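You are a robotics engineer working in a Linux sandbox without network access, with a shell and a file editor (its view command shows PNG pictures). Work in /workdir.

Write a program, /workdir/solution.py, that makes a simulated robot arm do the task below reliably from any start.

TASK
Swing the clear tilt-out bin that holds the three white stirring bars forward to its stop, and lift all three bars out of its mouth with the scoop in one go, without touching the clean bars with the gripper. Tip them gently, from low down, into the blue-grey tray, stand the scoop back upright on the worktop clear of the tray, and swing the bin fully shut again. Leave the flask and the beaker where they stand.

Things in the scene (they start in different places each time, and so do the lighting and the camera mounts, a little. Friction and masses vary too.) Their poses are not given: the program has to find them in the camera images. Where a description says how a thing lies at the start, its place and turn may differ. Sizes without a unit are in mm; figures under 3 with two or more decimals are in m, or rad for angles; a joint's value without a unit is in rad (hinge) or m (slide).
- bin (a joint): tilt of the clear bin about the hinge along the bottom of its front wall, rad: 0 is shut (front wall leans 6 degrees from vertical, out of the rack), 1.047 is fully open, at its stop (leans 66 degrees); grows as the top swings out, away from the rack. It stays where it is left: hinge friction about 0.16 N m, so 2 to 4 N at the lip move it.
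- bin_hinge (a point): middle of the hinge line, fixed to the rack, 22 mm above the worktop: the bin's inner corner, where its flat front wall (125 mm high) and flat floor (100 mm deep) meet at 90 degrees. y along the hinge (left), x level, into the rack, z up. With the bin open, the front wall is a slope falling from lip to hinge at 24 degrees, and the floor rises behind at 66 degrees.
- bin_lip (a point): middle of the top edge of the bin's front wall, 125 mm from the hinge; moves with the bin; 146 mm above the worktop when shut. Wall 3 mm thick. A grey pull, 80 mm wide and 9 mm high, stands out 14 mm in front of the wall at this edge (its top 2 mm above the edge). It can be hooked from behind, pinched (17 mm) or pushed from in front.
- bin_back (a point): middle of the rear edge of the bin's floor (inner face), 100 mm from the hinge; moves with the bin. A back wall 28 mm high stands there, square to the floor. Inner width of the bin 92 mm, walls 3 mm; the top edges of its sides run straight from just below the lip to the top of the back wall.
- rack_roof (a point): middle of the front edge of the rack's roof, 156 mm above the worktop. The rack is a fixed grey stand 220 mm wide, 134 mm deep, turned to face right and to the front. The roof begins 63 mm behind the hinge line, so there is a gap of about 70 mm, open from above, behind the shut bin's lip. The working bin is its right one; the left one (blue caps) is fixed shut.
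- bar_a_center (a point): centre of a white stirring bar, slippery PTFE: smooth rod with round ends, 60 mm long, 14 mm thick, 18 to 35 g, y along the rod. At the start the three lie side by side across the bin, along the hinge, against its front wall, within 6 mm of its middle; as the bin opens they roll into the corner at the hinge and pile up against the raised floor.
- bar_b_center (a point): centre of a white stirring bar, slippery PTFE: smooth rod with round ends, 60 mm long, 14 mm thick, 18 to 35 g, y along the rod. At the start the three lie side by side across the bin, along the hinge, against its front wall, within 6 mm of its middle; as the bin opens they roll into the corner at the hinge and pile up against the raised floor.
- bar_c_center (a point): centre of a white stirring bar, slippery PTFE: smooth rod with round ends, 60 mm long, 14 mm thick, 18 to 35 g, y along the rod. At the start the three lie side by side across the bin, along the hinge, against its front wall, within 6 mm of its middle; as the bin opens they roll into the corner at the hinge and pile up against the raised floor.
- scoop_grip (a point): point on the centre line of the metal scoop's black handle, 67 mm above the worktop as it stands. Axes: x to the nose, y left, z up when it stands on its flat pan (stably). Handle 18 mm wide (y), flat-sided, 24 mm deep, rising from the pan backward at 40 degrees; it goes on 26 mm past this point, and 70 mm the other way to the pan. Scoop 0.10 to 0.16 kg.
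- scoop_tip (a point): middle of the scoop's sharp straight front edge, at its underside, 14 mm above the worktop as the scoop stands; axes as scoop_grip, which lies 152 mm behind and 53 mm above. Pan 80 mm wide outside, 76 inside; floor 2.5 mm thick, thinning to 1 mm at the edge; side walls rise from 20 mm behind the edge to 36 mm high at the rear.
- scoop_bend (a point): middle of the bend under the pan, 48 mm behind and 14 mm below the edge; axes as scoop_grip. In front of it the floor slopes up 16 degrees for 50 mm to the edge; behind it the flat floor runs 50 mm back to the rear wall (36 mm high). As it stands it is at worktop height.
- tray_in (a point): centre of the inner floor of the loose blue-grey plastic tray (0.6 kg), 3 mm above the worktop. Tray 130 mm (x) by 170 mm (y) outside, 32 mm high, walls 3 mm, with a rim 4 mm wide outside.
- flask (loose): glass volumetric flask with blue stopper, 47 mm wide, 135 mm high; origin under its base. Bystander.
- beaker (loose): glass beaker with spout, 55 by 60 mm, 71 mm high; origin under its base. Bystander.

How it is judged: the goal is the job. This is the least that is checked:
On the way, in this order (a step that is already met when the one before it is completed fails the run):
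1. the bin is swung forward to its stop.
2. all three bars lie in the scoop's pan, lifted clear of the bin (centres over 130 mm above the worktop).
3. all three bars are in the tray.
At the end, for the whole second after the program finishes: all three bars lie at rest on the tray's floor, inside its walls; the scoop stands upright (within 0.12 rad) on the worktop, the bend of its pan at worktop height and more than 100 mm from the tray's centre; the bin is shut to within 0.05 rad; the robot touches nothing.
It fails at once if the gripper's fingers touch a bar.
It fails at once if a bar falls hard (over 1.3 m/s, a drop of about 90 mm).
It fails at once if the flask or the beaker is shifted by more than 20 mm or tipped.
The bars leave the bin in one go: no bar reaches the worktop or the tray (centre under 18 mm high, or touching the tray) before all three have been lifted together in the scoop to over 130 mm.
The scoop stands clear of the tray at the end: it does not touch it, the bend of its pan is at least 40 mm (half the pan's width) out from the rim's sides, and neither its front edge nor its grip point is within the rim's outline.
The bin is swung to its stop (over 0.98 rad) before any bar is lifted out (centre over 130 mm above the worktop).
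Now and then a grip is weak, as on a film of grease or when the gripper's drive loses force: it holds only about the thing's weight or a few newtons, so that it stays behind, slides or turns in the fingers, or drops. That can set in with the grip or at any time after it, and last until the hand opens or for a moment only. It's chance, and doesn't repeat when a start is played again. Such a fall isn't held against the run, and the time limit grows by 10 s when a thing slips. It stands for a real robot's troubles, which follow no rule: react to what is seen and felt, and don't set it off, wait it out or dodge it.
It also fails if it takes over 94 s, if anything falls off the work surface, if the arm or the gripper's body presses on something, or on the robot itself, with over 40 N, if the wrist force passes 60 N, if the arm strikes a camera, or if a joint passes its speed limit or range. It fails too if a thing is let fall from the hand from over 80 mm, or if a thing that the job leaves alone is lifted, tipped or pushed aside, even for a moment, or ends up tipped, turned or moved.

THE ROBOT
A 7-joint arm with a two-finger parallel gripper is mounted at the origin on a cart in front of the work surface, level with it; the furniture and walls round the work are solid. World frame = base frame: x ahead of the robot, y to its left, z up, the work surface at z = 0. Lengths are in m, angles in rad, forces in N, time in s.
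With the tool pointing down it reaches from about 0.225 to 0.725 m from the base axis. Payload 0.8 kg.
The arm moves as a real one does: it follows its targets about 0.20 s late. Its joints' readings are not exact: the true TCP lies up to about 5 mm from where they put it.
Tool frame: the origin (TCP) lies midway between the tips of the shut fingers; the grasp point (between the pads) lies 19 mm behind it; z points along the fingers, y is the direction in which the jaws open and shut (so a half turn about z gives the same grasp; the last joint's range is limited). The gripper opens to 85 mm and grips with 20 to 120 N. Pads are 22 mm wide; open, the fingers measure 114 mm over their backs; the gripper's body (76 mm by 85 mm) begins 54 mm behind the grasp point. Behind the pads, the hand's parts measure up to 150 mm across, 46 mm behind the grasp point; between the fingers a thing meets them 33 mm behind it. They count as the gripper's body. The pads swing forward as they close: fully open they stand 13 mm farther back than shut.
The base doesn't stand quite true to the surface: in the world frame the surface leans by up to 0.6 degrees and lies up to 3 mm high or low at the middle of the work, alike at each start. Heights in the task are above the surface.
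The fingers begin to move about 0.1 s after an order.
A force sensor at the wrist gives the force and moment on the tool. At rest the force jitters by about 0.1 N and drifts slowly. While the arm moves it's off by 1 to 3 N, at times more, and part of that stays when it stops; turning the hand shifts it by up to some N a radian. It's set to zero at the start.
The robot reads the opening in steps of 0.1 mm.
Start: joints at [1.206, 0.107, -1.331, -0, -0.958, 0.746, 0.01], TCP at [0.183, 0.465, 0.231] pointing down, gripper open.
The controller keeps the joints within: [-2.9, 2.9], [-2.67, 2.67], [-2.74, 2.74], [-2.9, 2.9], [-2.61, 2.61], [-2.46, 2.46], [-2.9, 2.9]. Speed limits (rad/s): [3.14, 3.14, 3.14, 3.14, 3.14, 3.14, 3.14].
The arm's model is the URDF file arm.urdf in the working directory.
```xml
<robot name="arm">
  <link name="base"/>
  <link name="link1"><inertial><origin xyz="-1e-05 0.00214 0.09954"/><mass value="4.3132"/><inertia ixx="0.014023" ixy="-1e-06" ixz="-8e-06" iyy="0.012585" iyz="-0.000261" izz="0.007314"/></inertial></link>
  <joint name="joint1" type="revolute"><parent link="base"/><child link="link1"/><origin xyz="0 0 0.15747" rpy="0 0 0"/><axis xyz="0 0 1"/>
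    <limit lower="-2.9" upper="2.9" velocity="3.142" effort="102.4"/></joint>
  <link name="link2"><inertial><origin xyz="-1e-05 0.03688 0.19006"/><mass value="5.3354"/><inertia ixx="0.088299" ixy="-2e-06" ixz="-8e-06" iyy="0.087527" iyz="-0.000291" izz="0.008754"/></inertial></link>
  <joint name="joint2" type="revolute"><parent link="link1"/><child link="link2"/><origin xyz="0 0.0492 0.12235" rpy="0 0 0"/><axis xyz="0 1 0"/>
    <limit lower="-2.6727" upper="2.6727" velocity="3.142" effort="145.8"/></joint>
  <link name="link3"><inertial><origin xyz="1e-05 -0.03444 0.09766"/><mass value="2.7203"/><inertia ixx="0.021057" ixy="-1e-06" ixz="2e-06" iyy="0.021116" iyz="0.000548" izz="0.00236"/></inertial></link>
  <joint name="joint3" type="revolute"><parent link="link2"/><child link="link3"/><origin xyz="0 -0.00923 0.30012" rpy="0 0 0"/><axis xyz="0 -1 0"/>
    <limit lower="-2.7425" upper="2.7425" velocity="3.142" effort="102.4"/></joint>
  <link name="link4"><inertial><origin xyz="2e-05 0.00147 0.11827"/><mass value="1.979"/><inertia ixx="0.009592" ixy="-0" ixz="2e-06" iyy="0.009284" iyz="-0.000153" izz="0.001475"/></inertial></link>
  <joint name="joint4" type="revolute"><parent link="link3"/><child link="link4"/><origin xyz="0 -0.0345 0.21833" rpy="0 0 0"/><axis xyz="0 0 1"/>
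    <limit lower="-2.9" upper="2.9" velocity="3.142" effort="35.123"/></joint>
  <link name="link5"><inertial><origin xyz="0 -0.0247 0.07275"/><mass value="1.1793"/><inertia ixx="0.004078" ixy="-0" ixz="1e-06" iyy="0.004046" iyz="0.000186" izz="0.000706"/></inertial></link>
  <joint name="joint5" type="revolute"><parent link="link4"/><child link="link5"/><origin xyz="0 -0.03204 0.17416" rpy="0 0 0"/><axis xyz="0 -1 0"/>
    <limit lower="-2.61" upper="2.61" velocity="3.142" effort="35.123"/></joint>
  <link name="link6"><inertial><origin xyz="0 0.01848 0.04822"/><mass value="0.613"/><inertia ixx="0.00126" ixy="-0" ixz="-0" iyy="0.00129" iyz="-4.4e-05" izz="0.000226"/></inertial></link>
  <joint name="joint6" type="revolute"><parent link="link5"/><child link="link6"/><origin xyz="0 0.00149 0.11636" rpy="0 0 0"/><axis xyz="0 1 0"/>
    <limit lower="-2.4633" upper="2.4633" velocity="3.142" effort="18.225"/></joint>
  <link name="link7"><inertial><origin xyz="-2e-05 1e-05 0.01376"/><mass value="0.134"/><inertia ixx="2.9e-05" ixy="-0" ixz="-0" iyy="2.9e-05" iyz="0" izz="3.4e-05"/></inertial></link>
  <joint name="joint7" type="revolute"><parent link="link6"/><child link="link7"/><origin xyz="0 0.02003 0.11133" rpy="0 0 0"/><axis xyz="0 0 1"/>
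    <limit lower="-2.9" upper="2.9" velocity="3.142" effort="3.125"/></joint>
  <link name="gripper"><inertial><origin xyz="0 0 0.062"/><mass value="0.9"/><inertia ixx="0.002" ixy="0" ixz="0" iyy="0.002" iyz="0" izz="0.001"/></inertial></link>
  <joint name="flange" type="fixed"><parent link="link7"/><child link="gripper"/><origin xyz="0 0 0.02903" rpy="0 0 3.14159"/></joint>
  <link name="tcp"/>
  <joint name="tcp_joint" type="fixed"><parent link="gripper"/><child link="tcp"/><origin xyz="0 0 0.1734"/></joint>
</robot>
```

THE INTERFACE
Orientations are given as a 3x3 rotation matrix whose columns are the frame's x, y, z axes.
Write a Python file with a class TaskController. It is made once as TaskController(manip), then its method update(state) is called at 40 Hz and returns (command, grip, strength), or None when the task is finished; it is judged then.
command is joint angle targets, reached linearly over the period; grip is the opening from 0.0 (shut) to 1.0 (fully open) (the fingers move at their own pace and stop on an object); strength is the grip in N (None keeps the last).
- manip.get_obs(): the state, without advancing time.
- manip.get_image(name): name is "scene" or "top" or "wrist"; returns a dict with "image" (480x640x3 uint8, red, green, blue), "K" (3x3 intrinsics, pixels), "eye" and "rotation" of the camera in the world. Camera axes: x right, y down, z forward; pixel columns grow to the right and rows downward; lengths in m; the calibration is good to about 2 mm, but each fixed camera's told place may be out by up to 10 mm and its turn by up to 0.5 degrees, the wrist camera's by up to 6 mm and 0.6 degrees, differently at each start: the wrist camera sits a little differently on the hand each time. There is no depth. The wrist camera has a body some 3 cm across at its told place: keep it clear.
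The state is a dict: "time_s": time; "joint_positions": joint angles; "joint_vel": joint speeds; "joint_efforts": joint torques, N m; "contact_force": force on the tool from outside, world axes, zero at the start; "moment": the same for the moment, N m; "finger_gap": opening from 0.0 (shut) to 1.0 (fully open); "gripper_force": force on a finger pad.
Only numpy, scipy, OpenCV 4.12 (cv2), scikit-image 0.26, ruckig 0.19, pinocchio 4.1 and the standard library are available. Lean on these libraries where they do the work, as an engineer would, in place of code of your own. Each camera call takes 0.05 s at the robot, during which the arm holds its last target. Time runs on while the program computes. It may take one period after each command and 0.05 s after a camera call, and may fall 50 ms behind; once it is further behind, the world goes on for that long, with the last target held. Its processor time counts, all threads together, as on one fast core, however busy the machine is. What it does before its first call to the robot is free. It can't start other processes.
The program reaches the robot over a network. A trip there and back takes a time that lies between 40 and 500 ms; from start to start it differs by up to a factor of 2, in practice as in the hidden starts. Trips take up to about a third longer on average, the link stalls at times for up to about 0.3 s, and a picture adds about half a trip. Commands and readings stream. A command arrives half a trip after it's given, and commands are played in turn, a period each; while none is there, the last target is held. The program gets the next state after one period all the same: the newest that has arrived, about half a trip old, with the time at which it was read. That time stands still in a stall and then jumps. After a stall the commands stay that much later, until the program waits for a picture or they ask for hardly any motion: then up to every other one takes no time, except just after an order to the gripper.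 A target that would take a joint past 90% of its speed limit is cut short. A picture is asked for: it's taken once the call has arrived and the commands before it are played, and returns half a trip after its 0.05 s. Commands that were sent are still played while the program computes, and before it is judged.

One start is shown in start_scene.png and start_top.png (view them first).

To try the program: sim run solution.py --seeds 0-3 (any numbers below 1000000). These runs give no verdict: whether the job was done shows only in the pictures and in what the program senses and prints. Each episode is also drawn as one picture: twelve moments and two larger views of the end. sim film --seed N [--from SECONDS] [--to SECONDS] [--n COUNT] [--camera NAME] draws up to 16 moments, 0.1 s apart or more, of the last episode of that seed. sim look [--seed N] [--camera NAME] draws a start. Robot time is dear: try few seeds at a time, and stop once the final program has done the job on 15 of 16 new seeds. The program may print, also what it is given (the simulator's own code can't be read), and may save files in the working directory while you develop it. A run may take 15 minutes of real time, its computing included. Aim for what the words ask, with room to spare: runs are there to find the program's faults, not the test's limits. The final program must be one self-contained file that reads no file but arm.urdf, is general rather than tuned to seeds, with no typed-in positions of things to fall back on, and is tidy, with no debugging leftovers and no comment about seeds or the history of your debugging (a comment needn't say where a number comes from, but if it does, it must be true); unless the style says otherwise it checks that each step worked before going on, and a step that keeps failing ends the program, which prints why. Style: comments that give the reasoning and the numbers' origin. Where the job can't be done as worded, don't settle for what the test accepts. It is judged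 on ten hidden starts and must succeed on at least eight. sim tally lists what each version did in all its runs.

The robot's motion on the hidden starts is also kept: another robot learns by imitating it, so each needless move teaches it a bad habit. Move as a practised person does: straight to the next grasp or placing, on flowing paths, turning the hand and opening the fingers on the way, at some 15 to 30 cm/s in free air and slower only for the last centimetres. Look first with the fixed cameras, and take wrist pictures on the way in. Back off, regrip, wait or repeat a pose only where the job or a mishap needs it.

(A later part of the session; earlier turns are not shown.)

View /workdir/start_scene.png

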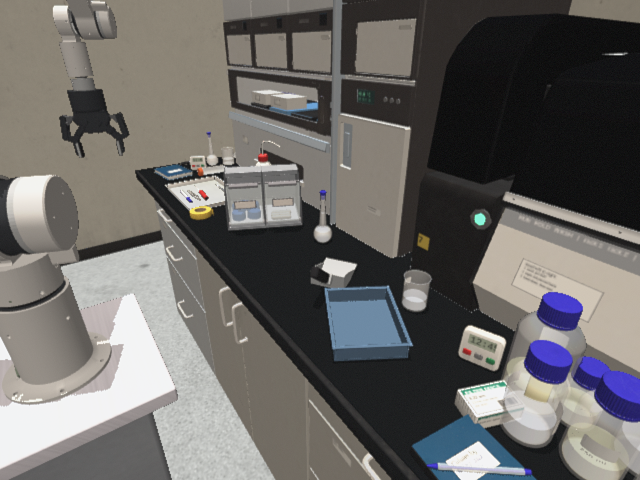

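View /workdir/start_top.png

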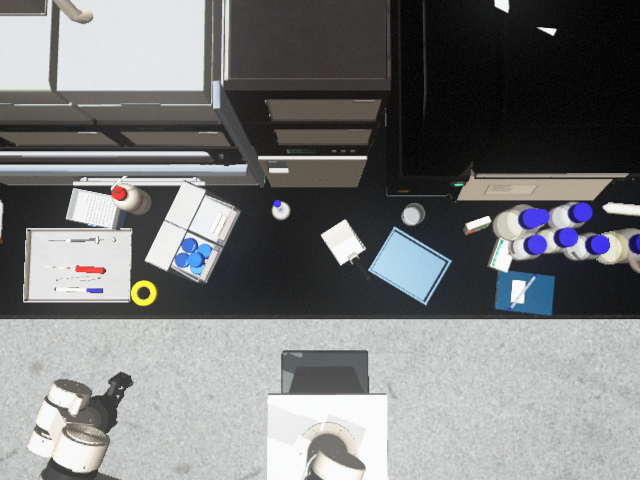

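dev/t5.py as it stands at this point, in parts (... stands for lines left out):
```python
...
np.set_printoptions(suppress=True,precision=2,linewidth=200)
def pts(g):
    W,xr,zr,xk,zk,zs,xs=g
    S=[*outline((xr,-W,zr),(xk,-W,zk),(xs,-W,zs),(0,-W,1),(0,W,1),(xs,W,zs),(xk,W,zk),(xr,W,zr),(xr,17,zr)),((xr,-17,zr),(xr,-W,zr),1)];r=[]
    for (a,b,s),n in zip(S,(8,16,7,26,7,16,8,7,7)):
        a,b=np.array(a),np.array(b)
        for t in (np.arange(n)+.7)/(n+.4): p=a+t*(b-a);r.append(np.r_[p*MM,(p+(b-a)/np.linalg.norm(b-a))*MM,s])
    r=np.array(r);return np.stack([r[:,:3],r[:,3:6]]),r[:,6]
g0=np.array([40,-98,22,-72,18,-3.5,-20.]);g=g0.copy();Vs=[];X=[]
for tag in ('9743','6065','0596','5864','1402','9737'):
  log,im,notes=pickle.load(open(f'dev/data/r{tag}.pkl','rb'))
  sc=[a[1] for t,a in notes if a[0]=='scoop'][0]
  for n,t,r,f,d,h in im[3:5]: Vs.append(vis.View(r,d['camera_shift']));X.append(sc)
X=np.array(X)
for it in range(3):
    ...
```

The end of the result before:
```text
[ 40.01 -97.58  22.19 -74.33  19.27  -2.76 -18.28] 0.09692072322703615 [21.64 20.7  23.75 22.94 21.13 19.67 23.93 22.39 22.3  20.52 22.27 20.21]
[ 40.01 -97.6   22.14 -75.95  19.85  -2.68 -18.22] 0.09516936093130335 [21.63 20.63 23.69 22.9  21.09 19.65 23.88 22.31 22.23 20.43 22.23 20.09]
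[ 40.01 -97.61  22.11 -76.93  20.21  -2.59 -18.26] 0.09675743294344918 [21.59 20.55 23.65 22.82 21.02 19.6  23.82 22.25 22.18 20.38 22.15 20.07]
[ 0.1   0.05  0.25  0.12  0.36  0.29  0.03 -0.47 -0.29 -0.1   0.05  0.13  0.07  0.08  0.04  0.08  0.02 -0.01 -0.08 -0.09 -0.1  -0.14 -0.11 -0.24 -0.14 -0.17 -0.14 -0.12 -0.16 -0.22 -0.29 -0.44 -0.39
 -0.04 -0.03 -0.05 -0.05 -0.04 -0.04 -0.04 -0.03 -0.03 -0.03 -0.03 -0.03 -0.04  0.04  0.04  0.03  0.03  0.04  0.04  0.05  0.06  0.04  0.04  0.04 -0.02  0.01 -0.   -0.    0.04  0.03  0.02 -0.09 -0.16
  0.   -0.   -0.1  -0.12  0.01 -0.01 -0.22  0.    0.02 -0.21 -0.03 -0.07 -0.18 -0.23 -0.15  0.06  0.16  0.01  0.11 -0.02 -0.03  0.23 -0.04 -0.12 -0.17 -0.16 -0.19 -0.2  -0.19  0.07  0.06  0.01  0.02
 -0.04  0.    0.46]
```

```bash
cd /workdir; sed -i 's/g0=np.array(\[40,/g0=np.array([40.35,/; s/(0,-W,1),(0,W,1)/(0.35,-W,1),(0.35,W,1)/' dev/t5.py; python3 dev/t5.py | sed -n 3p; cat > dev/t6.py <<'E'
import sys,pickle,glob;sys.path.insert(0,'.');sys.path.insert(0,'dev')
from solution import *
from vis import mont
L=[];A=[];B=[]
for tag in ('9743','6065','0596','5864','1402','9737'):
  log,im,notes=pickle.load(open(f'dev/data/r{tag}.pkl','rb'))
  n,t,r,f,d,h=[i for i in im if i[3]=='measure_hold'][-1]
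  v=View({**r,'eye':CAMERA_PLACE,'rotation':CAMERA_AXES},d['camera_shift']);c=v.project(Hold(*h).in_tool(np.array([-.05,0,0])))
  I=cv2.resize(cv2.getRectSubPix(r['image'],(160,190),tuple(c.tolist())),None,fx=2,fy=2);L.append(I)
  J=cv2.GaussianBlur(I.astype('float32'),(0,0),2);A.append(np.dstack([np.clip(128+12*((J[...,0]+J[...,1])/2-J[...,2]),0,255).astype('uint8')]*3));B.append(np.clip((I.astype(int)-170)*3,0,255).astype('uint8'))
mont(L+A+B,6,'dev/Z.png')
E
python3 dev/t6.py
```

View /workdir/dev/Z.png

```text
[ 40.36 -98.04  22.14 -77.31  20.33  -2.75 -17.93] 0.09782679386062923 [19.39 18.89 21.54 21.13 18.79 17.96 21.66 20.55 19.93 18.7  19.96 18.44]
```

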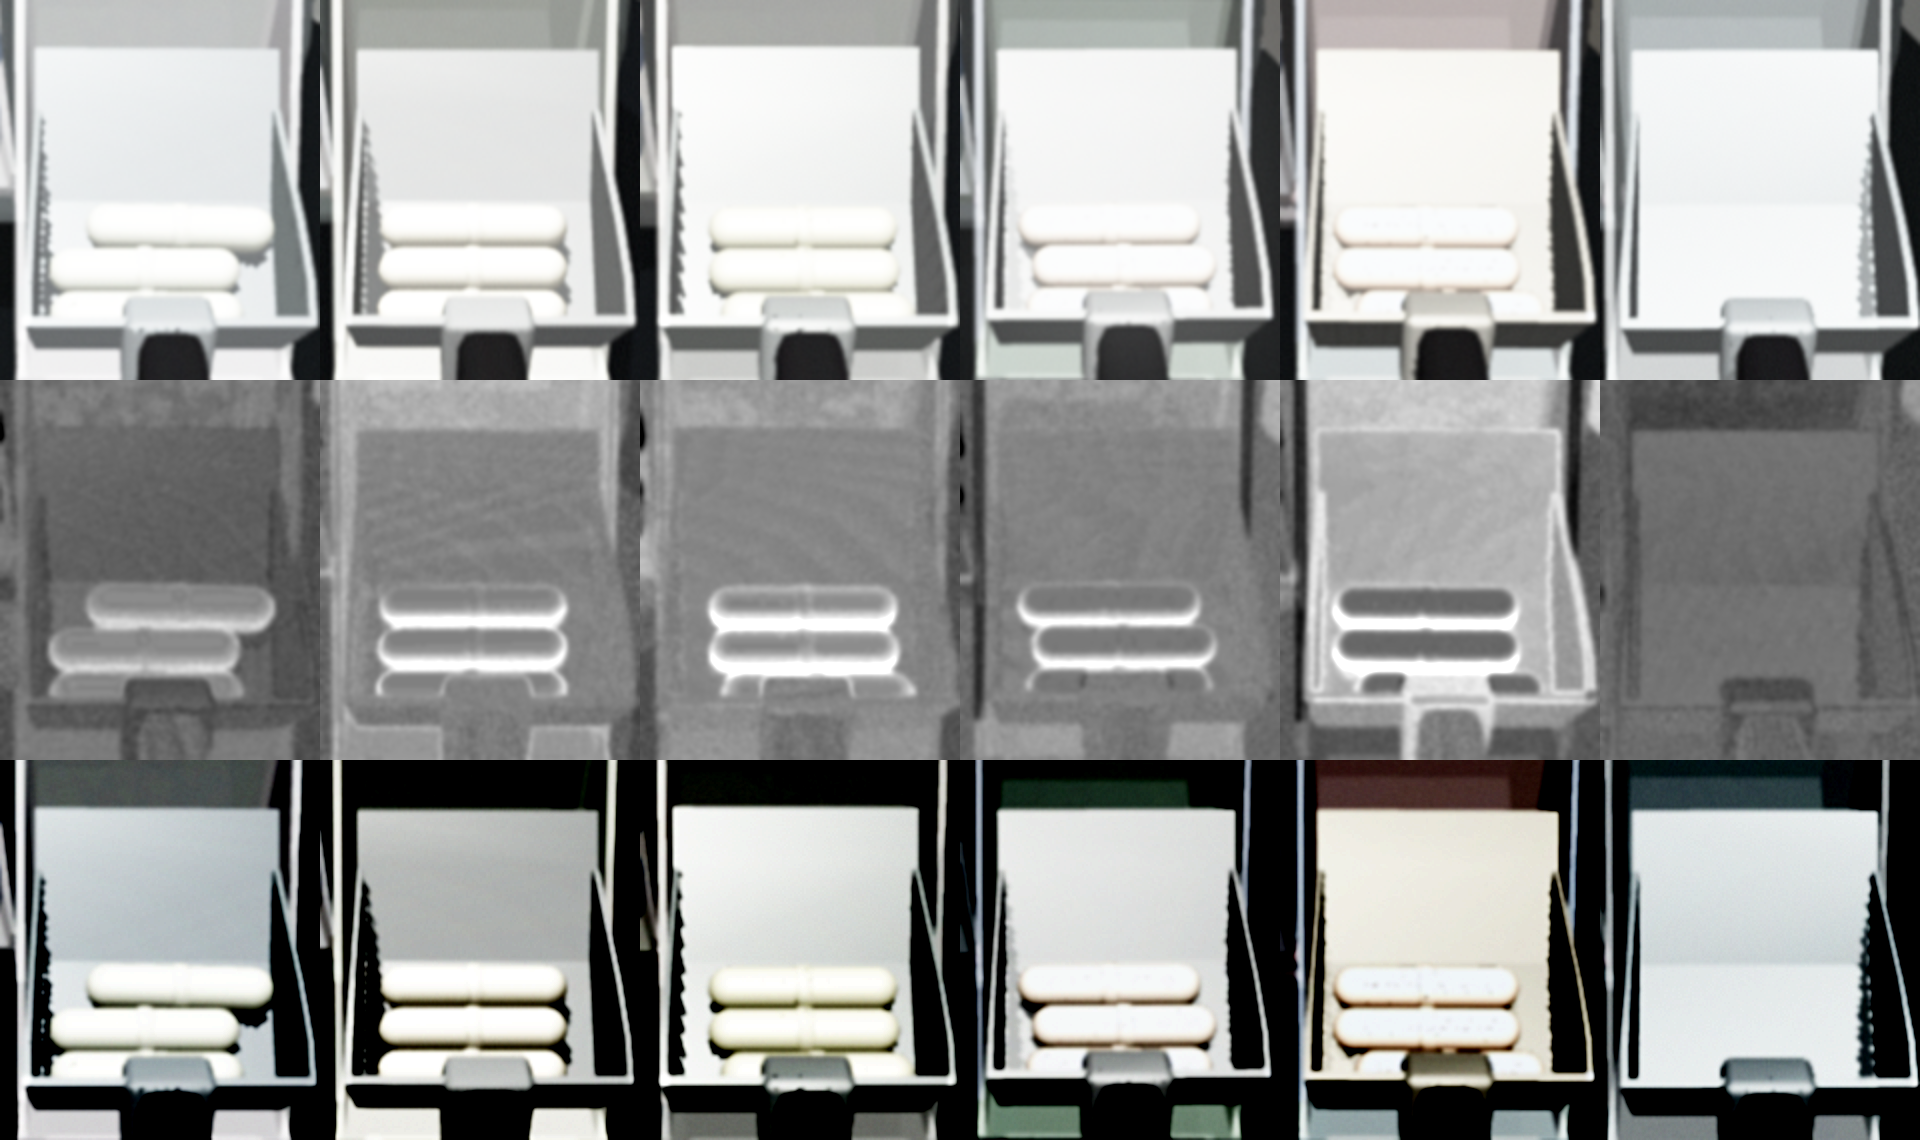

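```bash
cd /workdir; python3 - <<'E'
s=open('solution.py').read()
a=s.index("PAN_OUTLINE = ");b=s.index("PAN_EDGES = ")
s=s[:a]+'''# The pan's upper outline as measured in wrist pictures, where its glare adds a third of a millimetre all round.
PAN_SIDE = ((-98, 22), (-77.3, 20.3), (-18, -2.7), (0.35, 1))
PAN_OUTLINE = outline((-98, -17, 22), *[(x, -40.35, z) for x, z in PAN_SIDE],
                      *[(x, 40.35, z) for x, z in PAN_SIDE[::-1]], (-98, 17, 22))
'''+s[b:]
s=s.replace('''def rz(angle):''','''class Slip(Exception):
    """The scoop is not in the hand as it should be."""


def rz(angle):''',1)
s=s.replace('''    def hull(self):
''','''    def turned(self, angle):
        """The hold after the nose has dropped by `angle` about the grasp point."""
        return Hold(GRASP_POINT + ry(-angle) @ (self.tip - GRASP_POINT), self.tilt + angle)

    def hull(self):
''')
a=s.index("class TaskController")
s=s[:a]+'''class TaskController:
    def __init__(self, manip):
        self.manip = manip
        self.arm = Arm()
        self.state = manip.get_obs()
        self.joints = np.array(self.state["joint_positions"])
        self.aim = self.arm.pose(self.joints)
        self.recent = deque([self.aim] * len(SMOOTHING), len(SMOOTHING))
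        self.speed = 0.0
        self.opening, self.strength = 1.0, 40
        self.wrenches = deque(maxlen=3)
        self.hold = None
        self.bars = "bin"
        self.steps = self.run()

    def update(self, state):
        self.state = state
        self.wrenches.append(np.r_[state["contact_force"], state["moment"]])
        try:
            next(self.steps)
        except StopIteration:
            return None
        except Failure as failure:
            print(f"Stopped at {state['time_s']:.1f} s: {failure}")
            return None
        self.recent.append(self.aim)
        self.joints = self.arm.solve(SMOOTHING @ np.array(self.recent), self.joints, 0.1 * self.speed)
        return self.joints, self.opening, self.strength

    def note(self, *a):
        pass

    def run(self):
        self.survey()
        yield from self.open_bin()
        for _ in range(4):
            try:
                yield from self.take_scoop()
                if self.bars == "bin":
                    yield from self.scoop_bars()
                    yield from self.pour()
                yield from self.stand_scoop()
                break
            except Slip as slip:
                print(f"{self.state['time_s']:.1f} s: {slip}")
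                yield from self.recover()
                if self.bars == "tray" and self.stands_clear():
                    break
        else:
            raise Failure("the scoop keeps slipping")
        yield from self.shut_bin()

    # ---- motion

    def hand(self):
        return self.arm.pose(self.state["joint_positions"])

    def felt(self):
        return np.mean(self.wrenches, axis=0)

    def wait(self, seconds):
        self.speed = 0.0
        for _ in range(round(seconds / DT)):
            yield

    def halt(self, pose):
        self.aim, self.speed = pose, 0.0
        self.recent.extend([pose] * len(SMOOTHING))

    def move(self, poses, speed, end_speed=0.0, until=None):
        """Run through the poses without stopping. Returns True if `until()` cut the move short."""
        poses = np.vstack([self.aim, poses])
        steps = np.diff(poses, axis=0)
        lengths = np.maximum(np.linalg.norm(steps[:, :3], axis=1), TURN_RADIUS * np.linalg.norm(steps[:, 3:], axis=1))
        marks = np.r_[0, np.cumsum(lengths + 1e-9)]
        done, force_before = 0.0, np.linalg.norm(self.felt()[:3])
        while done < marks[-1]:
            if until and until():
                return True
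            if self.hold and self.state["finger_gap"] < 0.1:
                raise Slip("the scoop has dropped out of the fingers")
            if np.linalg.norm(self.felt()[:3]) > max(MAX_FORCE, force_before + 10):
                raise Slip("the scoop has struck something") if self.hold else Failure("the hand has struck something")
            braking = np.sqrt(end_speed ** 2 + 2 * ACCELERATION * (marks[-1] - done))
            self.speed = min(speed, self.speed + ACCELERATION * DT, braking)
            done += self.speed * DT
            self.aim = np.array([np.interp(done, marks, column) for column in poses.T])
            yield
        self.speed = min(self.speed, end_speed)
        return False

    def touch(self, goal, speed, gauge, rise, zero=None):
        """Creep towards `goal` until `gauge` @ (force, moment) has risen by `rise`; return whether it did.

        The arm is still braking when the aim starts to creep, which disturbs the sensor, so the zero,
        unless given, is read once the hand itself is slow.
        """
        readings = []
        back = self.aim - goal
        back *= 0.5 * MM / np.linalg.norm(back[:3])

        def touched():
            if zero is None and len(readings) < 4:
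                slow = np.linalg.norm(self.arm.velocity(self.state)) < speed + 0.02
                readings[:] = readings + [self.felt() @ gauge] if slow else []
                return False
            self.zero = np.mean(readings) if zero is None else zero
            return self.felt() @ gauge > self.zero + rise

        yield from self.move([goal], speed, until=touched)
        for _ in range(round(LAG / DT)):
            if touched():
                self.halt(self.hand() + back)
                return True
            yield
        return False

    def arc_to(self, goal, hull, leave=UP, arrive=UP, ignore=(), margin=0.025):
        """The shortest of a family of smooth arcs to `goal` that keeps `hull` clear of things."""
        start = self.aim
        inward = -(start[:3] + goal[:3]) * [1, 1, 0]
        inward /= np.linalg.norm(inward)
        reach = (0.03, 0.07, 0.12, 0.19)
        controls = np.array([[start, start + np.r_[a * leave + bow * inward + (goal[:3] - start[:3]) * lead, 0, 0],
                              goal + np.r_[b * arrive + bow * inward, 0, 0], goal]
                             for a, b, bow, lead in grid(reach, reach, (0, 0.06, 0.12), (0, 0.25))])
        paths = bezier(controls, 16)
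        legs = np.linalg.norm(np.diff(paths[..., :3], axis=1), axis=2)
        gaps = self.around.clearance(hull_at(paths[:, 1:-1], hull), ignore).min(2)
        costs = legs.sum(1) + 0.3 * (np.maximum(1 - gaps / margin, 0) ** 2).sum(1)
        self.note('arc', costs.argmin(), gaps[costs.argmin()].min() * 1e3)
        return bezier(controls[costs.argmin()], 40)

    def fly(self, path, opening, end_speed):
        """Follow a free path, and set the fingers once they are clear of where it starts."""
        yield from self.move(path[:10], FREE_SPEED, FREE_SPEED)
        self.opening = opening
        yield from self.move(path[10:], FREE_SPEED, end_speed)

    # ---- looking

    def wrist_view(self):
        return View(self.manip.get_image("wrist"), self.camera_shift)

    def tool_view(self):
        """A wrist picture with its camera in the tool frame."""
        return View({**self.manip.get_image("wrist"), "eye": CAMERA_PLACE, "rotation": CAMERA_AXES}, self.camera_shift)

    def survey(self):
        view = View(self.manip.get_image("top"))
        self.camera_shift = find_camera_shift(self.manip.get_image("wrist"))
        self.rack, self.tray, self.scoop = find_rack(view), find_tray(view), find_scoop(view)
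        self.around = Surroundings(view, self.rack, self.tray, self.scoop)
        self.top_error = None
        self.note('survey', self.camera_shift * 1e3, self.rack, self.tray, self.scoop, self.around.front)

    def locate_rack(self):
        view = self.wrist_view()
        steps = np.arange(-20, 21, 2.5) * MM
        guess = view.search(rack_edges, RACK_SIGNS, np.r_[self.rack, 0] + grid(steps, steps, [0], [0], [0]), 2.5)
        fitted, quality = view.fit(rack_edges, RACK_SIGNS, guess, [0.01, 0.01, 0.005, 0.04, 1e-3], (8, 6, 4, 3, 2, 2))
        self.note('rack', fitted, (fitted[:4] - self.rack) * 1e3, quality)
        if quality < 0.5:
            return False
        self.around.offset = fitted[:3] - self.rack[:3]
        self.rack = fitted[:4]
        return True

    def bin_angle(self):
        view = self.wrist_view()
        guess = view.search(rack_edges, RACK_SIGNS, [np.r_[self.rack, a] for a in np.arange(0, BIN_OPEN, 0.02)], 1.5)
        fitted, quality = view.fit(rack_edges, RACK_SIGNS, guess, [0.002, 0.002, 0.002, 0.01, 0.05], (4, 3, 2, 2))
        self.note('angle', fitted[4], (fitted[:4] - self.rack) * 1e3, quality)
        return fitted[4]

    def locate_scoop(self):
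        view = self.wrist_view()

        def place(pose):
            return to_world(pose, PAN_EDGES.points)

        steps = np.arange(-24, 25, 4) * MM
        guess = view.search(place, PAN_EDGES.signs, self.scoop + grid(steps, steps, [0], [0]), 5)
        fitted, quality = view.fit(place, PAN_EDGES.signs, guess, [0.01, 0.01, 0.004, 0.06], (8, 5, 3, 2, 2))
        self.note('scoop', fitted, (fitted - self.scoop) * 1e3, quality)
        if quality < 0.6:
            return False
        if self.top_error is None:
            # The top camera is out by nearly the same amount at the tray as at the scoop beside it.
            self.top_error = fitted[:3] - self.scoop[:3]
            self.tray[:3] += self.top_error
            self.around.offset = (self.around.offset + self.top_error) / 2
        self.scoop = fitted
        return True

    def check_hold(self, most_turn=rad(4)):
        """Look at the pan. Returns the picture and the hold it shows; raises Slip if that has turned too far."""
        view = self.tool_view()
        signs = np.zeros_like(PAN_EDGES.signs)  # in shade the pan can be darker than the bin behind it

        def place(x):
            return Hold(x[:3], x[3]).in_tool(PAN_EDGES.points)

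        turns = [self.hold.turned(angle) for angle in rad(np.arange(-6, 25, 0.5))]
        guess = view.search(place, signs, [np.r_[hold.tip, hold.tilt] for hold in turns], 2)
        fitted, quality = view.fit(place, signs, guess, [0.003, 0.003, 0.003, 0.02], (6, 4, 3, 2, 2))
        seen = Hold(fitted[:3], fitted[3])
        self.note('hold', (fitted - np.r_[self.hold.tip, self.hold.tilt]) * 1e3, quality)
        if quality < 0.5 or np.linalg.norm(seen.tip - self.hold.tip) > most_turn * np.linalg.norm(SCOOP_GRIP):
            raise Slip("the scoop has turned in the fingers")
        return view, seen

    # ---- the bin

    def at_rack(self, point):
        return np.r_[to_world(self.rack, point), self.rack[3], HAND_TILT]

    def hooking(self, angle, side, gap=0.0):
        """Hand pose with the shut fingertips' near corner on the inside of the front wall, 13 mm under the lip."""
        return self.at_rack(bin_point(angle, 112 * MM, gap) + hand_axes(0, HAND_TILT) @ [PAD_HALF_WIDTH, -side, 0])

    def pushing(self, angle, side, gap=0.0):
        """Hand pose with the shut fingers' far side against the pull's face, reaching 11 mm past its top edge."""
        axes = hand_axes(0, HAND_TILT)
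        top, bottom = (bin_point(angle, height, -17 * MM) for height in (127 * MM, 118 * MM))
        proud = max(0.0, (top - bottom) @ axes[:, 0])
        return self.at_rack(top + axes @ [-PAD_HALF_WIDTH - proud - gap, -side, 11 * MM])

    def roomiest_side(self, stance):
        """Where along the lip to work: in the middle, unless the flask or the tray is close to the hand there."""
        def room(side):
            poses = np.array([stance(angle, side) for angle in np.linspace(0, BIN_OPEN, 12)])
            gaps = self.around.clearance(hull_at(poses, HAND_HULL), ("rack", "bin", "tall"))
            return np.minimum(gaps.min(0), 0.025).sum() - 0.1 * abs(side)

        return max(np.array([0, 10, -10, 20, -20]) * MM, key=room)

    def force_gauge(self, direction):
        return np.r_[rz(self.rack[3]) @ direction, 0, 0, 0]

    def open_bin(self):
        self.opening = 0.0
        above = self.at_rack(np.array([-0.01, 0, 0.2]))
        front = self.at_rack(np.array([-0.11, 0.03, 0.235]))
        yield from self.move(bezier(np.array([self.aim, (self.aim + front) / 2, front, above]), 40), FREE_SPEED, 0.1)
        if not self.locate_rack():
            yield from self.wait(LAG)
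            if not self.locate_rack():
                raise Failure("the wrist camera does not show the rack")
        side = self.roomiest_side(self.hooking)
        for _ in range(2):
            yield from self.move([shifted(self.hooking(0, side, 14 * MM), 0.025 * UP), self.hooking(0, side, 8 * MM)], 0.15, 0.08)
            yield from self.move([self.hooking(a, side) for a in np.linspace(0.03, BIN_OPEN - 0.06, 20)], 0.14, 0.025)
            # The stop is told from the hinge's friction by a further 3 N.
            stopped = yield from self.touch(self.hooking(BIN_OPEN, side, -7 * MM), 0.025, self.force_gauge(bin_axes(BIN_OPEN)[1]), 3)
            self.note('open', stopped, side, (self.hand() - self.hooking(BIN_OPEN, side)) * 1e3)
            if stopped and np.linalg.norm((self.hand() - self.hooking(BIN_OPEN, side))[:3]) < 5 * MM:
                return
            yield from self.move([self.at_rack(np.array([-0.09, 0, 0.19]))], 0.2)
            yield from self.wait(LAG)
            if self.bin_angle() > BIN_OPEN - 0.04:
                return
        raise Failure("the bin does not swing to its stop")

    def shut_bin(self):
        side = self.roomiest_side(self.pushing)
        ready = self.pushing(BIN_OPEN, side, 14 * MM)
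        back = -hand_axes(*ready[3:])[:, 2]
        yield from self.fly(self.arc_to(shifted(ready, 0.035 * back), HAND_HULL, leave=back, arrive=back), 0.0, 0.15)
        angle = BIN_OPEN
        for _ in range(3):
            yield from self.move([self.pushing(angle, side, 14 * MM)], 0.15, 0.06)
            yield from self.move([self.pushing(a, side) for a in np.linspace(angle, 0.03, 20)], 0.14, 0.025)
            hit = yield from self.touch(self.pushing(0, side, -10 * MM), 0.025, self.force_gauge(-bin_axes(0)[1]), 3)
            self.note('shut', hit, side, (self.hand() - self.pushing(0, side)) * 1e3)
            yield from self.move([self.at_rack(np.array([-0.075, side, 0.175]))], 0.2)
            yield from self.wait(0.2)
            angle = self.bin_angle()
            if angle < 0.03:
                return
            yield from self.move([shifted(self.pushing(angle, side, 14 * MM), 0.035 * back)], 0.15, 0.1)
        raise Failure("the bin does not stay shut")

    # ---- the scoop

    def take_scoop(self):
        axes = hand_axes(0, HAND_TILT)
        hold = Hold(GRASP_POINT - SCOOP_GRIP @ axes, HAND_TILT)

        def grasp(stand_off=0.0):
            return hold.hand(self.scoop[:3] - stand_off * rz(self.scoop[3]) @ axes[:, 2], self.scoop[3], 0)

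        # The fingertips pass the handle's end 45 mm out, and a touch there tips the scoop, so the
        # hand is lined up by the wrist picture before that.
        back = -hand_axes(*grasp()[3:])[:, 2]
        yield from self.fly(self.arc_to(grasp(0.085), HAND_HULL, arrive=back), HANDLE_OPENING, 0.1)
        if not self.locate_scoop():
            yield from self.wait(LAG)
            if not self.locate_scoop():
                raise Failure("the wrist camera does not show the scoop standing")
        yield from self.move([grasp(0.055), grasp()], 0.15)
        yield from self.wait(0.15)
        self.opening, self.strength = 0.0, GRIP_FORCE
        for _ in range(round(1.5 / DT)):
            yield
            if self.state["gripper_force"] > 10 or self.state["finger_gap"] < 0.1:
                break
        self.note('closed', self.state['finger_gap'], self.state['gripper_force'])
        self.hold, self.origin = hold, self.aim
        yield from self.move([shifted(self.aim, 0.06 * UP)], 0.16, 0.16)
        _, self.hold = self.check_hold()
        self.origin = None

    def in_bin(self, up_wall, along_floor, pitch):
        return self.hold.hand(to_world(self.rack, bin_point(BIN_OPEN, up_wall, along_floor)), self.rack[3], pitch)

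    def tip_in_bin(self):
        """How far the scoop's edge is up the open bin's wall and along its floor."""
        return np.array(bin_axes(BIN_OPEN)) @ (to_local(self.rack, self.hold.tip_at(self.hand())) - HINGE)

    def scoop_bars(self):
        mouth = rz(self.rack[3]) @ sum(bin_axes(BIN_OPEN)) / np.sqrt(2)
        entry = self.in_bin(100 * MM, 45 * MM, DIG_PITCH - 0.15)
        yield from self.move(self.arc_to(entry, self.hold.hull(), arrive=mouth), FREE_SPEED, 0.1)
        self.check_hold()
        for _ in range(3):
            yield from self.dig()
            view, self.hold = self.check_hold(rad(15))
            count = count_bars(view, self.hold)
            self.note('count', count)
            if count == 3:
                self.bars = "scoop"
                return
            print(f"{self.state['time_s']:.1f} s: not all bars are in the pan")
            # Let them roll back from low down, then dig again.
            yield from self.move([self.in_bin(40 * MM, 72 * MM, 0), self.in_bin(55 * MM, 36 * MM, rad(16)),
                                  self.in_bin(65 * MM, 15 * MM, DIG_PITCH)], 0.1)
            yield from self.wait(0.5)
        raise Failure("the scoop does not pick up all three bars")

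    def dig(self):
        """Slide the edge down the front wall under the bars, then up the floor while the pan levels out."""
        # The moment about the hinge's direction feels the edge far more cleanly than the force does:
        # the wall's push has a lever of 0.15 m about the sensor, the floor's 0.25 m the other way.
        about_hinge = np.r_[0, 0, 0, rz(self.rack[3])[:, 1]]
        yield from self.move([self.in_bin(80 * MM, 24 * MM, DIG_PITCH), self.in_bin(64 * MM, 8 * MM, DIG_PITCH)], 0.12, 0.012)
        on_wall = yield from self.touch(self.in_bin(62 * MM, -6 * MM, DIG_PITCH), 0.012, -about_hinge, 0.18)
        wall = self.tip_in_bin()[1] + 0.5 * MM
        self.note('wall', on_wall, self.tip_in_bin() * 1e3)
        if not on_wall or abs(wall) > 7 * MM:
            raise Slip("the scoop's edge is not where it should meet the bin's wall")
        yield from self.move([self.in_bin(16 * MM, wall, DIG_PITCH)], 0.08, 0.02)
        yield from self.touch(self.in_bin(-6 * MM, wall, DIG_PITCH), 0.02, about_hinge, 0.5, zero=-self.zero)
        floor = min(self.tip_in_bin()[0], 4 * MM) + 1.5 * MM
        self.note('corner', self.tip_in_bin() * 1e3)
        sweep = []
        for pitch in np.linspace(DIG_PITCH, CARRY_PITCH, 25):
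            # The edge rises just enough for the pan's underside to clear the wall by 4 mm.
            belly = -(PAN_UNDERSIDE @ ry(pitch).T @ bin_axes(BIN_OPEN)[1]).min()
            sweep.append(self.in_bin(floor, wall + belly + min(4 * MM, 0.03 * (DIG_PITCH - pitch)), pitch))
        yield from self.move(sweep, 0.11, 0.05)
        # Out from under the back wall, and up until the bars are some 155 mm high.
        yield from self.move([self.hold.hand(to_world(self.rack, np.array(point) * MM), self.rack[3], CARRY_PITCH)
                              for point in ((-12, 0, 118), (-35, 0, 170))], 0.18, 0.1)

    def pour_height(self, tips, yaw, pitch):
        """Lowest heights of the front edge, at `tips` (tray frame), that keep the pan 7 mm off the tray."""
        points = SCOOP_HULL @ (rz(yaw) @ ry(pitch)).T
        inside = (np.abs(tips[:, None, :2] + points[:, :2]) < TRAY_INNER - 12 * MM).all(2)
        return (np.where(inside, TRAY_FLOOR, TRAY_HEIGHT) + 7 * MM - points[:, 2]).max(1)

    def plan_pour(self):
        """Place of the front edge (tray frame) and heading for a low drop without much turning."""
        options = []
        tips = grid(np.arange(-40, 41, 5), np.arange(-50, 51, 5), [0]) * MM
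        for yaw in self.rack[3] + rad(np.arange(-60, 46, 5)):
            turn = yaw - self.tray[3]
            # Room in front of the edge for three bars side by side.
            runout = np.array([(0, 40, 0), (0, -40, 0), (46, 32, 0), (46, -32, 0)]) * MM @ rz(turn).T
            fits = tips[(np.abs(tips[:, None, :2] + runout[:, :2]) < TRAY_INNER - 6 * MM).all((1, 2))]
            if not len(fits):
                continue
            # The bars leave just after the nose passes level, at 16 degrees.
            heights = self.pour_height(fits, turn, rad(20)) + 0.05 * np.linalg.norm(fits, axis=1)
            tip = fits[heights.argmin()]
            poses = [self.hold.hand(to_world(self.tray, tip + self.pour_height(tip[None], turn, pitch) * UP), yaw, pitch)
                     for pitch in (0, POUR_PITCH)]
            gap = self.around.clearance(hull_at(np.array(poses), self.hold.hull()), ("tray",)).min()
            options.append((heights.min() + 0.02 * abs(yaw - self.rack[3] + 0.1) + 3 * max(0.0, 0.03 - gap), tip, yaw))
        return min(options, key=lambda option: option[0])[1:]

    def pour(self):
        tip, yaw = self.plan_pour()

        def pouring(pitch, extra=0.0):
            height = self.pour_height(tip[None], yaw - self.tray[3], pitch)[0] + extra
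            return self.hold.hand(to_world(self.tray, tip + height * UP), yaw, pitch)

        path = self.arc_to(pouring(CARRY_PITCH, 0.01), self.hold.hull(), leave=-rz(self.rack[3])[:, 0])
        yield from self.move(path, FREE_SPEED, 0.1)
        self.note('tip', yaw, np.array([self.pour_height(tip[None], yaw - self.tray[3], rad(p))[0] * 1e3 for p in (0, 16, 22, 38)]))
        self.bars = "tray"
        yield from self.move([pouring(p) for p in np.linspace(0, rad(12), 4)], 0.12, 0.06)
        for _ in range(2):
            yield from self.move([pouring(p) for p in np.linspace(rad(14), POUR_PITCH, 8)], 0.07, 0.07)
            yield from self.move([shifted(pouring(POUR_PITCH, 0.035), -0.015 * rz(yaw)[:, 0])], 0.1, 0.1)
            if not count_bars(*self.check_hold()):
                return
        raise Failure("the bars do not leave the pan")

    def standing_room(self, tips, yaw):
        """Least clearance of a scoop standing with its front edge at each of `tips`."""
        points = tips[:, None] + SCOOP_HULL @ rz(yaw).T
        things = self.around.clearance(points * [1, 1, 0]).min(1)
        front = points[:, :len(PAN_UNDERSIDE), 0].min(1) - self.around.front
        # The hand's lane in front of the open bin, for shutting it.
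        lane = (np.abs(to_local(self.rack, points)[..., :2] - [-0.16, 0]) - [0.06, 0.05]).max(2).min(1)
        # The bend has to be 40 mm out from the rim's sides.
        bend = (np.abs(to_local(self.tray, tips + rz(yaw) @ SCOOP_BEND)[:, :2]) - TRAY_OUTER).max(1) - 0.035
        return np.min([things, front, lane, bend], axis=0)

    def stands_clear(self):
        return self.standing_room(self.scoop[None, :3], self.scoop[3])[0] > 0.012

    def plan_rest(self, hold):
        """A pose for the scoop on free worktop, as near as may be to the hand's way to the bin."""
        options = []
        bin_front = to_world(self.rack, np.array([-0.14, 0, 0]))
        tips = grid(np.arange(self.around.front, 0.7, 0.015), self.tray[1] + np.arange(-0.3, 0.31, 0.015), [self.scoop[2]])
        tips = tips[self.around.clearance(tips * [1, 1, 0]) > 0.015]
        for yaw in np.clip(self.aim[3], 0.4, 1.1) + rad(np.arange(-45, 46, 15)):
            hands = hold.hand(np.zeros(3), yaw, 0) + np.c_[tips, np.zeros((len(tips), 2))]
            gaps = np.minimum(self.standing_room(tips, yaw), self.around.clearance(hull_at(hands, HAND_HULL)).min(1))
            costs = (np.linalg.norm(hands[:, :2] - self.aim[:2], axis=1) + np.linalg.norm(hands[:, :2] - bin_front[:2], axis=1)
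                     + 0.1 * abs(yaw - self.aim[3]) + 0.1 * abs(yaw - self.rack[3]) + 40 * np.maximum(0.03 - gaps, 0)
                     + 10 * np.maximum(0.3 - np.linalg.norm(hands[:, :2], axis=1), 0))
            options.append((costs.min(), np.r_[tips[costs.argmin()], yaw], gaps[costs.argmin()]))
        self.note('rest', *min(options, key=lambda option: option[0]))
        return min(options, key=lambda option: option[0])[1]

    def stand_scoop(self):
        self.scoop = self.plan_rest(self.hold)

        def standing(height):
            return self.hold.hand(self.scoop[:3] + height * UP, self.scoop[3], 0)

        yield from self.move(self.arc_to(standing(0.015), self.hold.hull()), FREE_SPEED, 0.06)
        yield from self.move([standing(0.006)], 0.06, 0.018)
        down = yield from self.touch(standing(-0.01), 0.018, np.r_[0, 0, 0, -rz(self.scoop[3])[:, 1]], 0.2)
        self.note('down', down, (self.hand() - standing(0)) * 1e3)
        yield from self.let_go(0.06)
        if not (self.locate_scoop() and self.stands_clear()):
            raise Slip("the scoop does not stand as it should")

    def let_go(self, distance):
        self.hold, self.opening = None, HANDLE_OPENING
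        yield from self.wait(0.35)
        yield from self.move([shifted(self.aim, -distance * hand_axes(*self.aim[3:])[:, 2])], 0.2, 0.15)

    def recover(self):
        """After a slip: get the scoop standing free on the worktop, and find it again."""
        self.halt(self.hand())
        if self.bars == "scoop":
            raise Failure("the scoop slipped with the bars in it")
        if self.hold and self.state["finger_gap"] > 0.1:
            yield from self.lay_down()
        yield from self.let_go(0.085)
        yield from self.wait(LAG)
        if self.locate_scoop():
            return
        # Out of the top camera's way, between the worktop and the robot.
        yield from self.move([np.r_[self.aim[:2], 0.24, self.aim[3], 0.2], np.r_[0.28, self.aim[1], 0.26, self.aim[3], 0]], FREE_SPEED)
        yield from self.wait(LAG)
        self.scoop = shifted(find_scoop(View(self.manip.get_image("top"))), self.top_error)

    def lay_down(self):
        """Set down a scoop that may hang nose down at any angle.

        The grip swings down about the front edge's place on the worktop. Whatever the angle, the edge
        meets the worktop there, and the handle turns back in the loosened fingers.
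        """
        hold, self.strength = self.hold, 20
        if self.origin is not None:
            yield from self.move([self.origin], 0.1)
            return
        self.scoop = self.plan_rest(hold)
        hull = np.vstack([hold.hull(), hold.turned(HANGING).hull()])
        swing = [hold.turned(angle).hand(self.scoop[:3] - SCOOP_STAND * (1 - min(1, SCOOP_STAND and 0)) * 0, self.scoop[3], angle) for angle in np.linspace(HANGING, 0, 12)]
        yield from self.move([shifted(self.aim, 0.06 * UP)], 0.15, 0.15)
        yield from self.move(self.arc_to(swing[0], hull), 0.2, 0.08)
        yield from self.move(swing, 0.08, until=lambda: self.felt()[2] > 12)
        yield from self.wait(0.2)
'''
s=s.replace('''        swing = [hold.turned(angle).hand(self.scoop[:3] - SCOOP_STAND * (1 - min(1, SCOOP_STAND and 0)) * 0, self.scoop[3], angle) for angle in np.linspace(HANGING, 0, 12)]
''','''        worktop = self.scoop[:3] - SCOOP_STAND * UP
        swing = [hold.turned(angle).hand(worktop + (2 * MM - (PAN_UNDERSIDE @ ry(angle)[2]).min()) * UP, self.scoop[3], angle)
                 for angle in np.linspace(HANGING, 0, 12)]
''')
s=s.replace("GRIP_FORCE = 120\n","GRIP_FORCE = 120\nMAX_FORCE = 25\nHANGING = rad(65)      # a scoop that is free to turn hangs with its nose down by less than this\n")
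s=s.replace('''def to_local(''','''def shifted(pose, offset):
    return np.r_[pose[:3] + offset, pose[3:]]


def to_local(''')
s=s.replace('''    def solve(self''','''    def velocity(self, state):
        jacobian = pin.computeFrameJacobian(self.model, self.data, np.asarray(state["joint_positions"]), self.tcp)
        return jacobian[:3] @ state["joint_vel"]

    def solve(self''')
s=s.replace('''# ---------------------------------------------------------------- free space''','''def count_bars(view, hold):
    """Bars side by side in the pan, by the dark grooves between them.

    The rear wall hides most of the last bar, so a single one counts as none.
    """
    strip = grid(np.arange(-88, -4, 0.5), np.arange(-14, 15, 2), [-4]).reshape(-1, 15, 3) * MM
    profile = view.sample(view.rgb, view.project(hold.in_tool(strip)))[..., 2].mean(1)
    grooves, info = find_peaks(-profile, prominence=7, wlen=25, distance=16)
    count_bars.dbg = (grooves / 2 - 88, info['prominences'])
    return len(grooves) + 1 if len(grooves) else 0


# ---------------------------------------------------------------- free space''')
s=s.replace("from scipy.spatial","from scipy.signal import find_peaks\nfrom scipy.spatial")
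s=s.replace("self.note('count', count)","self.note('count', count, *count_bars.dbg)")
open('solution.py','w').write(s)
E
cat > dev/t6.py <<'E'
import sys,pickle,glob;sys.path.insert(0,'.');sys.path.insert(0,'dev')
from solution import *
for tag in ('9743','6065','0596','5864','1402','9737'):
  log,im,notes=pickle.load(open(f'dev/data/r{tag}.pkl','rb'))
  for n,t,r,f,d,h in im[5:8]:
    v=View({**r,'eye':CAMERA_PLACE,'rotation':CAMERA_AXES},d['camera_shift']);print(tag,f,count_bars(v,Hold(*h)),count_bars.dbg)
E
python3 dev/t6.py; sim run dev/log.py --seeds 1,4,6,7 | grep -v drawn
```

```text
9743 measure_hold 2 (array([-83.]), array([13.6]))
9743 dig 2 (array([-11.5]), array([24.33333333]))
9743 measure_hold 3 (array([-81. , -66.5]), array([48.13333333, 64.73333333]))
6065 measure_hold 0 (array([], dtype=float64), array([], dtype=float64))
6065 measure_hold 3 (array([-80.5, -66.5]), array([83.06666667, 91.        ]))
6065 pour 0 (array([], dtype=float64), array([], dtype=float64))
0596 measure_hold 2 (array([-82.]), array([33.93333333]))
0596 measure_hold 3 (array([-81., -67.]), array([40.4       , 69.66666667]))
0596 pour 0 (array([], dtype=float64), array([], dtype=float64))
5864 measure_hold 2 (array([-83.]), array([8.]))
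5864 measure_hold 3 (array([-80.5, -66. ]), array([40.26666667, 64.73333333]))
5864 pour 0 (array([], dtype=float64), array([], dtype=float64))
1402 measure_hold 0 (array([], dtype=float64), array([], dtype=float64))
1402 measure_hold 3 (array([-81.5, -67. ]), array([28.93333333, 74.13333333]))
1402 pour 0 (array([], dtype=float64), array([], dtype=float64))
9737 measure_hold 2 (array([-83.5]), array([12.8]))
9737 measure_hold 0 (array([], dtype=float64), array([], dtype=float64))
9737 pour 2 (array([-84.]), array([13.13333333]))
seed 1: ran (47.56 s, 0.07 s of it while the program computed)
  peaks (forces smoothed over 0.04 s; joint_speed as a share of its limit): {'wrist_N': 14.05, 'joint_speed': 0.41}
  printed:
    0.00 survey [ 4.278 -0.629  0.531] [ 0.59   0.302 -0.     1.137] [ 0.553 -0.041  0.     1.476] [ 0.518 -0.2    0.014  0.994] 0.348
    2.31 rack [ 0.593  0.293 -0.001  1.143 -0.   ] [ 2.365 -9.278 -0.733  5.573] 0.788
    4.65 open True 0.0 [0.919 0.261 1.103 0.339 2.98 ]
    4.65 arc 65 8.0
    7.40 scoop [ 0.525 -0.21   0.021  0.999] [  7.12  -10.189   6.578   5.479] 1.0
    8.80 closed 0.195 116.859
    9.30 hold [-0.37  -0.335  2.028  7.101] 1.0
    9.30 arc 1 30.177
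    11.34 hold [-0.182  0.048  0.62   5.384] 1.0
    13.13 wall True [61.664  1.618]
    15.00 corner [2.422 1.452]
    17.43 hold [-0.218 -0.814 -1.668 15.401] 0.829
    17.43 count 4 [-80.  -66.  -52.5] [18.333 54.933  9.2  ]
    17.4 s: not all bars are in the pan
    21.62 wall True [62.57   5.108]
    23.52 corner [1.468 4.889]
    25.93 hold [-1.883  0.321  2.356  9.713] 0.892
    25.93 count 2 [-79.5] [7.733]
    25.9 s: not all bars are in the pan
    30.08 wall True [62.396  4.253]
    31.99 corner [1.522 3.998]
    34.41 hold [-1.679  0.084  1.654 11.785] 0.883
    34.41 count 3 [-77.5 -63. ] [ 7.533 16.867]
    34.41 arc 0 24.0
    35.90 tip 1.055 [53.    39.227 33.999 20.48 ]
    38.20 hold [-0.841  0.205  2.156  0.603] 0.982
    38.20 rest 0.626 [ 0.468 -0.141  0.021  1.055] 0.032
    38.20 arc 0 23.886
    40.27 down True [ 0.562 -0.126  1.352  0.91   0.196]
    41.07 scoop [ 0.469 -0.14   0.019  1.063] [ 1.366  1.095 -1.176  7.774] 1.0
    41.07 arc 1 28.775
    45.32 shut True 0.0 [ 0.306  3.038  1.059  1.294 -6.587]
    46.04 angle 0.017 [ 0.235 -0.347  0.652  0.199] 0.895
    TAG 5294 slow ticks [(0.0, 0.13), (38.2, 0.06)]
seed 4: ran (29.08 s, 0.08 s of it while the program computed)
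  peaks (forces smoothed over 0.04 s; joint_speed as a share of its limit): {'wrist_N': 16.47, 'joint_speed': 0.44}
  printed:
    0.00 survey [ 0.216  4.407 -4.196] [ 0.588  0.266 -0.     0.915] [ 0.48   0.028 -0.    -1.305] [ 0.57  -0.21   0.014  0.559] 0.348
    2.33 rack [ 0.593  0.267 -0.     0.93  -0.   ] [ 4.424  0.193 -0.326 15.259] 0.868
    4.78 open True 0.0 [ 0.833  0.035  0.871 -0.653  2.781]
    4.78 arc 49 18.83
    6.98 scoop [ 0.579 -0.21   0.022  0.578] [ 8.725 -0.333  8.263 18.967] 1.0
    8.48 closed 0.202 63.754
    8.99 hold [-0.971 -0.219  3.582  6.813] 1.0
    8.99 arc 1 29.531
    10.82 hold [0.051 0.032 0.453 1.957] 0.982
    12.57 wall True [61.486  2.001]
    14.42 corner [2.964 1.397]
    16.84 hold [ 0.346 -0.214 -0.242 -5.078] 0.964
    16.84 count 3 [-80.  -65.5] [31.267 62.933]
    16.84 arc 0 25.773
    17.98 tip 0.494 [53.    24.894 14.52  10.   ]
    20.28 hold [ -0.396   1.598   5.341 -19.05 ] 0.856
    20.28 rest 0.504 [ 0.618 -0.078  0.022  0.494] 0.03
    20.28 arc 6 22.923
    22.52 down True [ 0.677 -0.146 -3.147  0.796  1.3  ]
    23.32 scoop [ 0.62  -0.078  0.019  0.501] [ 2.184 -0.278 -3.499  7.022] 1.0
    23.32 arc 1 28.775
    26.87 shut True 0.0 [ 1.144  2.4    1.054  1.124 -7.791]
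    27.59 angle -0.007 [ 0.149 -0.2   -0.101 -0.258] 0.872
    TAG 5864 slow ticks [(0.0, 0.14), (20.3, 0.05)]
seed 6: ran (24.65 s, 0.1 s of it while the program computed)
  peaks (forces smoothed over 0.04 s; joint_speed as a share of its limit): {'wrist_N': 13.89, 'joint_speed': 0.35}
  printed:
    0.00 survey [-1.498  0.558  4.219] [ 0.585  0.255 -0.     1.002] [ 0.498 -0.224  0.     1.516] [ 0.605 -0.018  0.014  0.75 ] 0.356
    2.37 rack [ 0.584  0.259 -0.     1.001 -0.   ] [-1.096  3.754 -0.202 -0.965] 0.849
    4.87 open True 0.0 [ 1.112 -0.006  0.97  -0.524  2.812]
    4.87 arc 49 18.065
    6.47 scoop [ 0.602 -0.011  0.021  0.756] [-3.121  7.263  6.773  6.484] 1.0
    7.85 closed 0.195 116.899
    8.34 hold [-0.928 -0.116  4.182  6.027] 1.0
    8.34 arc 1 30.316
    9.53 hold [-0.003  0.068  0.459  2.676] 1.0
    11.33 wall True [61.441  1.936]
    13.33 corner [2.335 1.734]
    15.76 hold [-0.181  0.023 -0.094  1.994] 0.937
    15.76 count 3 [-80. -66.] [35.867 71.933]
    15.76 arc 0 26.818
    17.60 tip 0.128 [53.    24.894 14.52  10.   ]
    19.91 hold [-1.019 -0.329  1.918 10.053] 0.991
    23.18 hold [-1.025 -0.322  1.911 10.214] 0.982
    Stopped at 23.2 s: the bars do not leave the pan
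    TAG 9737 slow ticks [(0.0, 0.16)]
seed 7: ran (27.7 s, 0.08 s of it while the program computed)
  peaks (forces smoothed over 0.04 s; joint_speed as a share of its limit): {'wrist_N': 12.9, 'joint_speed': 0.37}
  printed:
    0.00 survey [1.963 1.477 1.572] [ 0.588  0.284 -0.     0.965] [ 0.55  -0.226  0.     1.426] [ 0.597 -0.026  0.014  0.523] 0.36
    2.24 rack [ 0.585  0.286 -0.001  0.965 -0.   ] [-3.76   1.461 -1.372 -0.247] 0.892
    4.59 open True 0.0 [ 1.255  0.35   1.7   -0.467  3.721]
    4.59 arc 49 18.812
    6.22 scoop [ 0.592 -0.023  0.02   0.531] [-5.806  3.171  5.802  7.524] 1.0
    7.49 closed 0.202 64.386
    8.00 hold [-0.81  -0.169  3.563  9.551] 1.0
    8.00 arc 0 28.0
    9.23 hold [0.095 0.044 0.592 1.686] 0.982
    10.85 wall True [61.567  2.668]
    12.90 corner [3.001 2.585]
    15.32 hold [-0.775  0.046  0.79   5.359] 0.946
    15.32 count 3 [-80. -66.] [23.133 51.667]
    15.32 arc 0 26.905
    17.12 tip 0.092 [53.    24.894 14.52  10.   ]
    19.42 hold [-0.947 -0.176  1.63   9.906] 0.928
    19.42 rest 0.486 [0.615 0.017 0.02  0.4  ] 0.04
    19.42 arc 0 21.722
    21.57 down True [ 1.319 -0.501 -2.038 -0.309  2.69 ]
    22.38 scoop [0.618 0.016 0.017 0.404] [ 2.731 -1.018 -2.592  4.084] 1.0
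    22.38 arc 1 25.588
    25.52 shut True 0.0 [ 1.204  3.004  1.33   1.325 -7.082]
    26.25 angle 0.026 [0.102 0.05  0.1   1.125] 0.843
    TAG 2391 slow ticks [(0.0, 0.14), (19.4, 0.05)]
4 run
```

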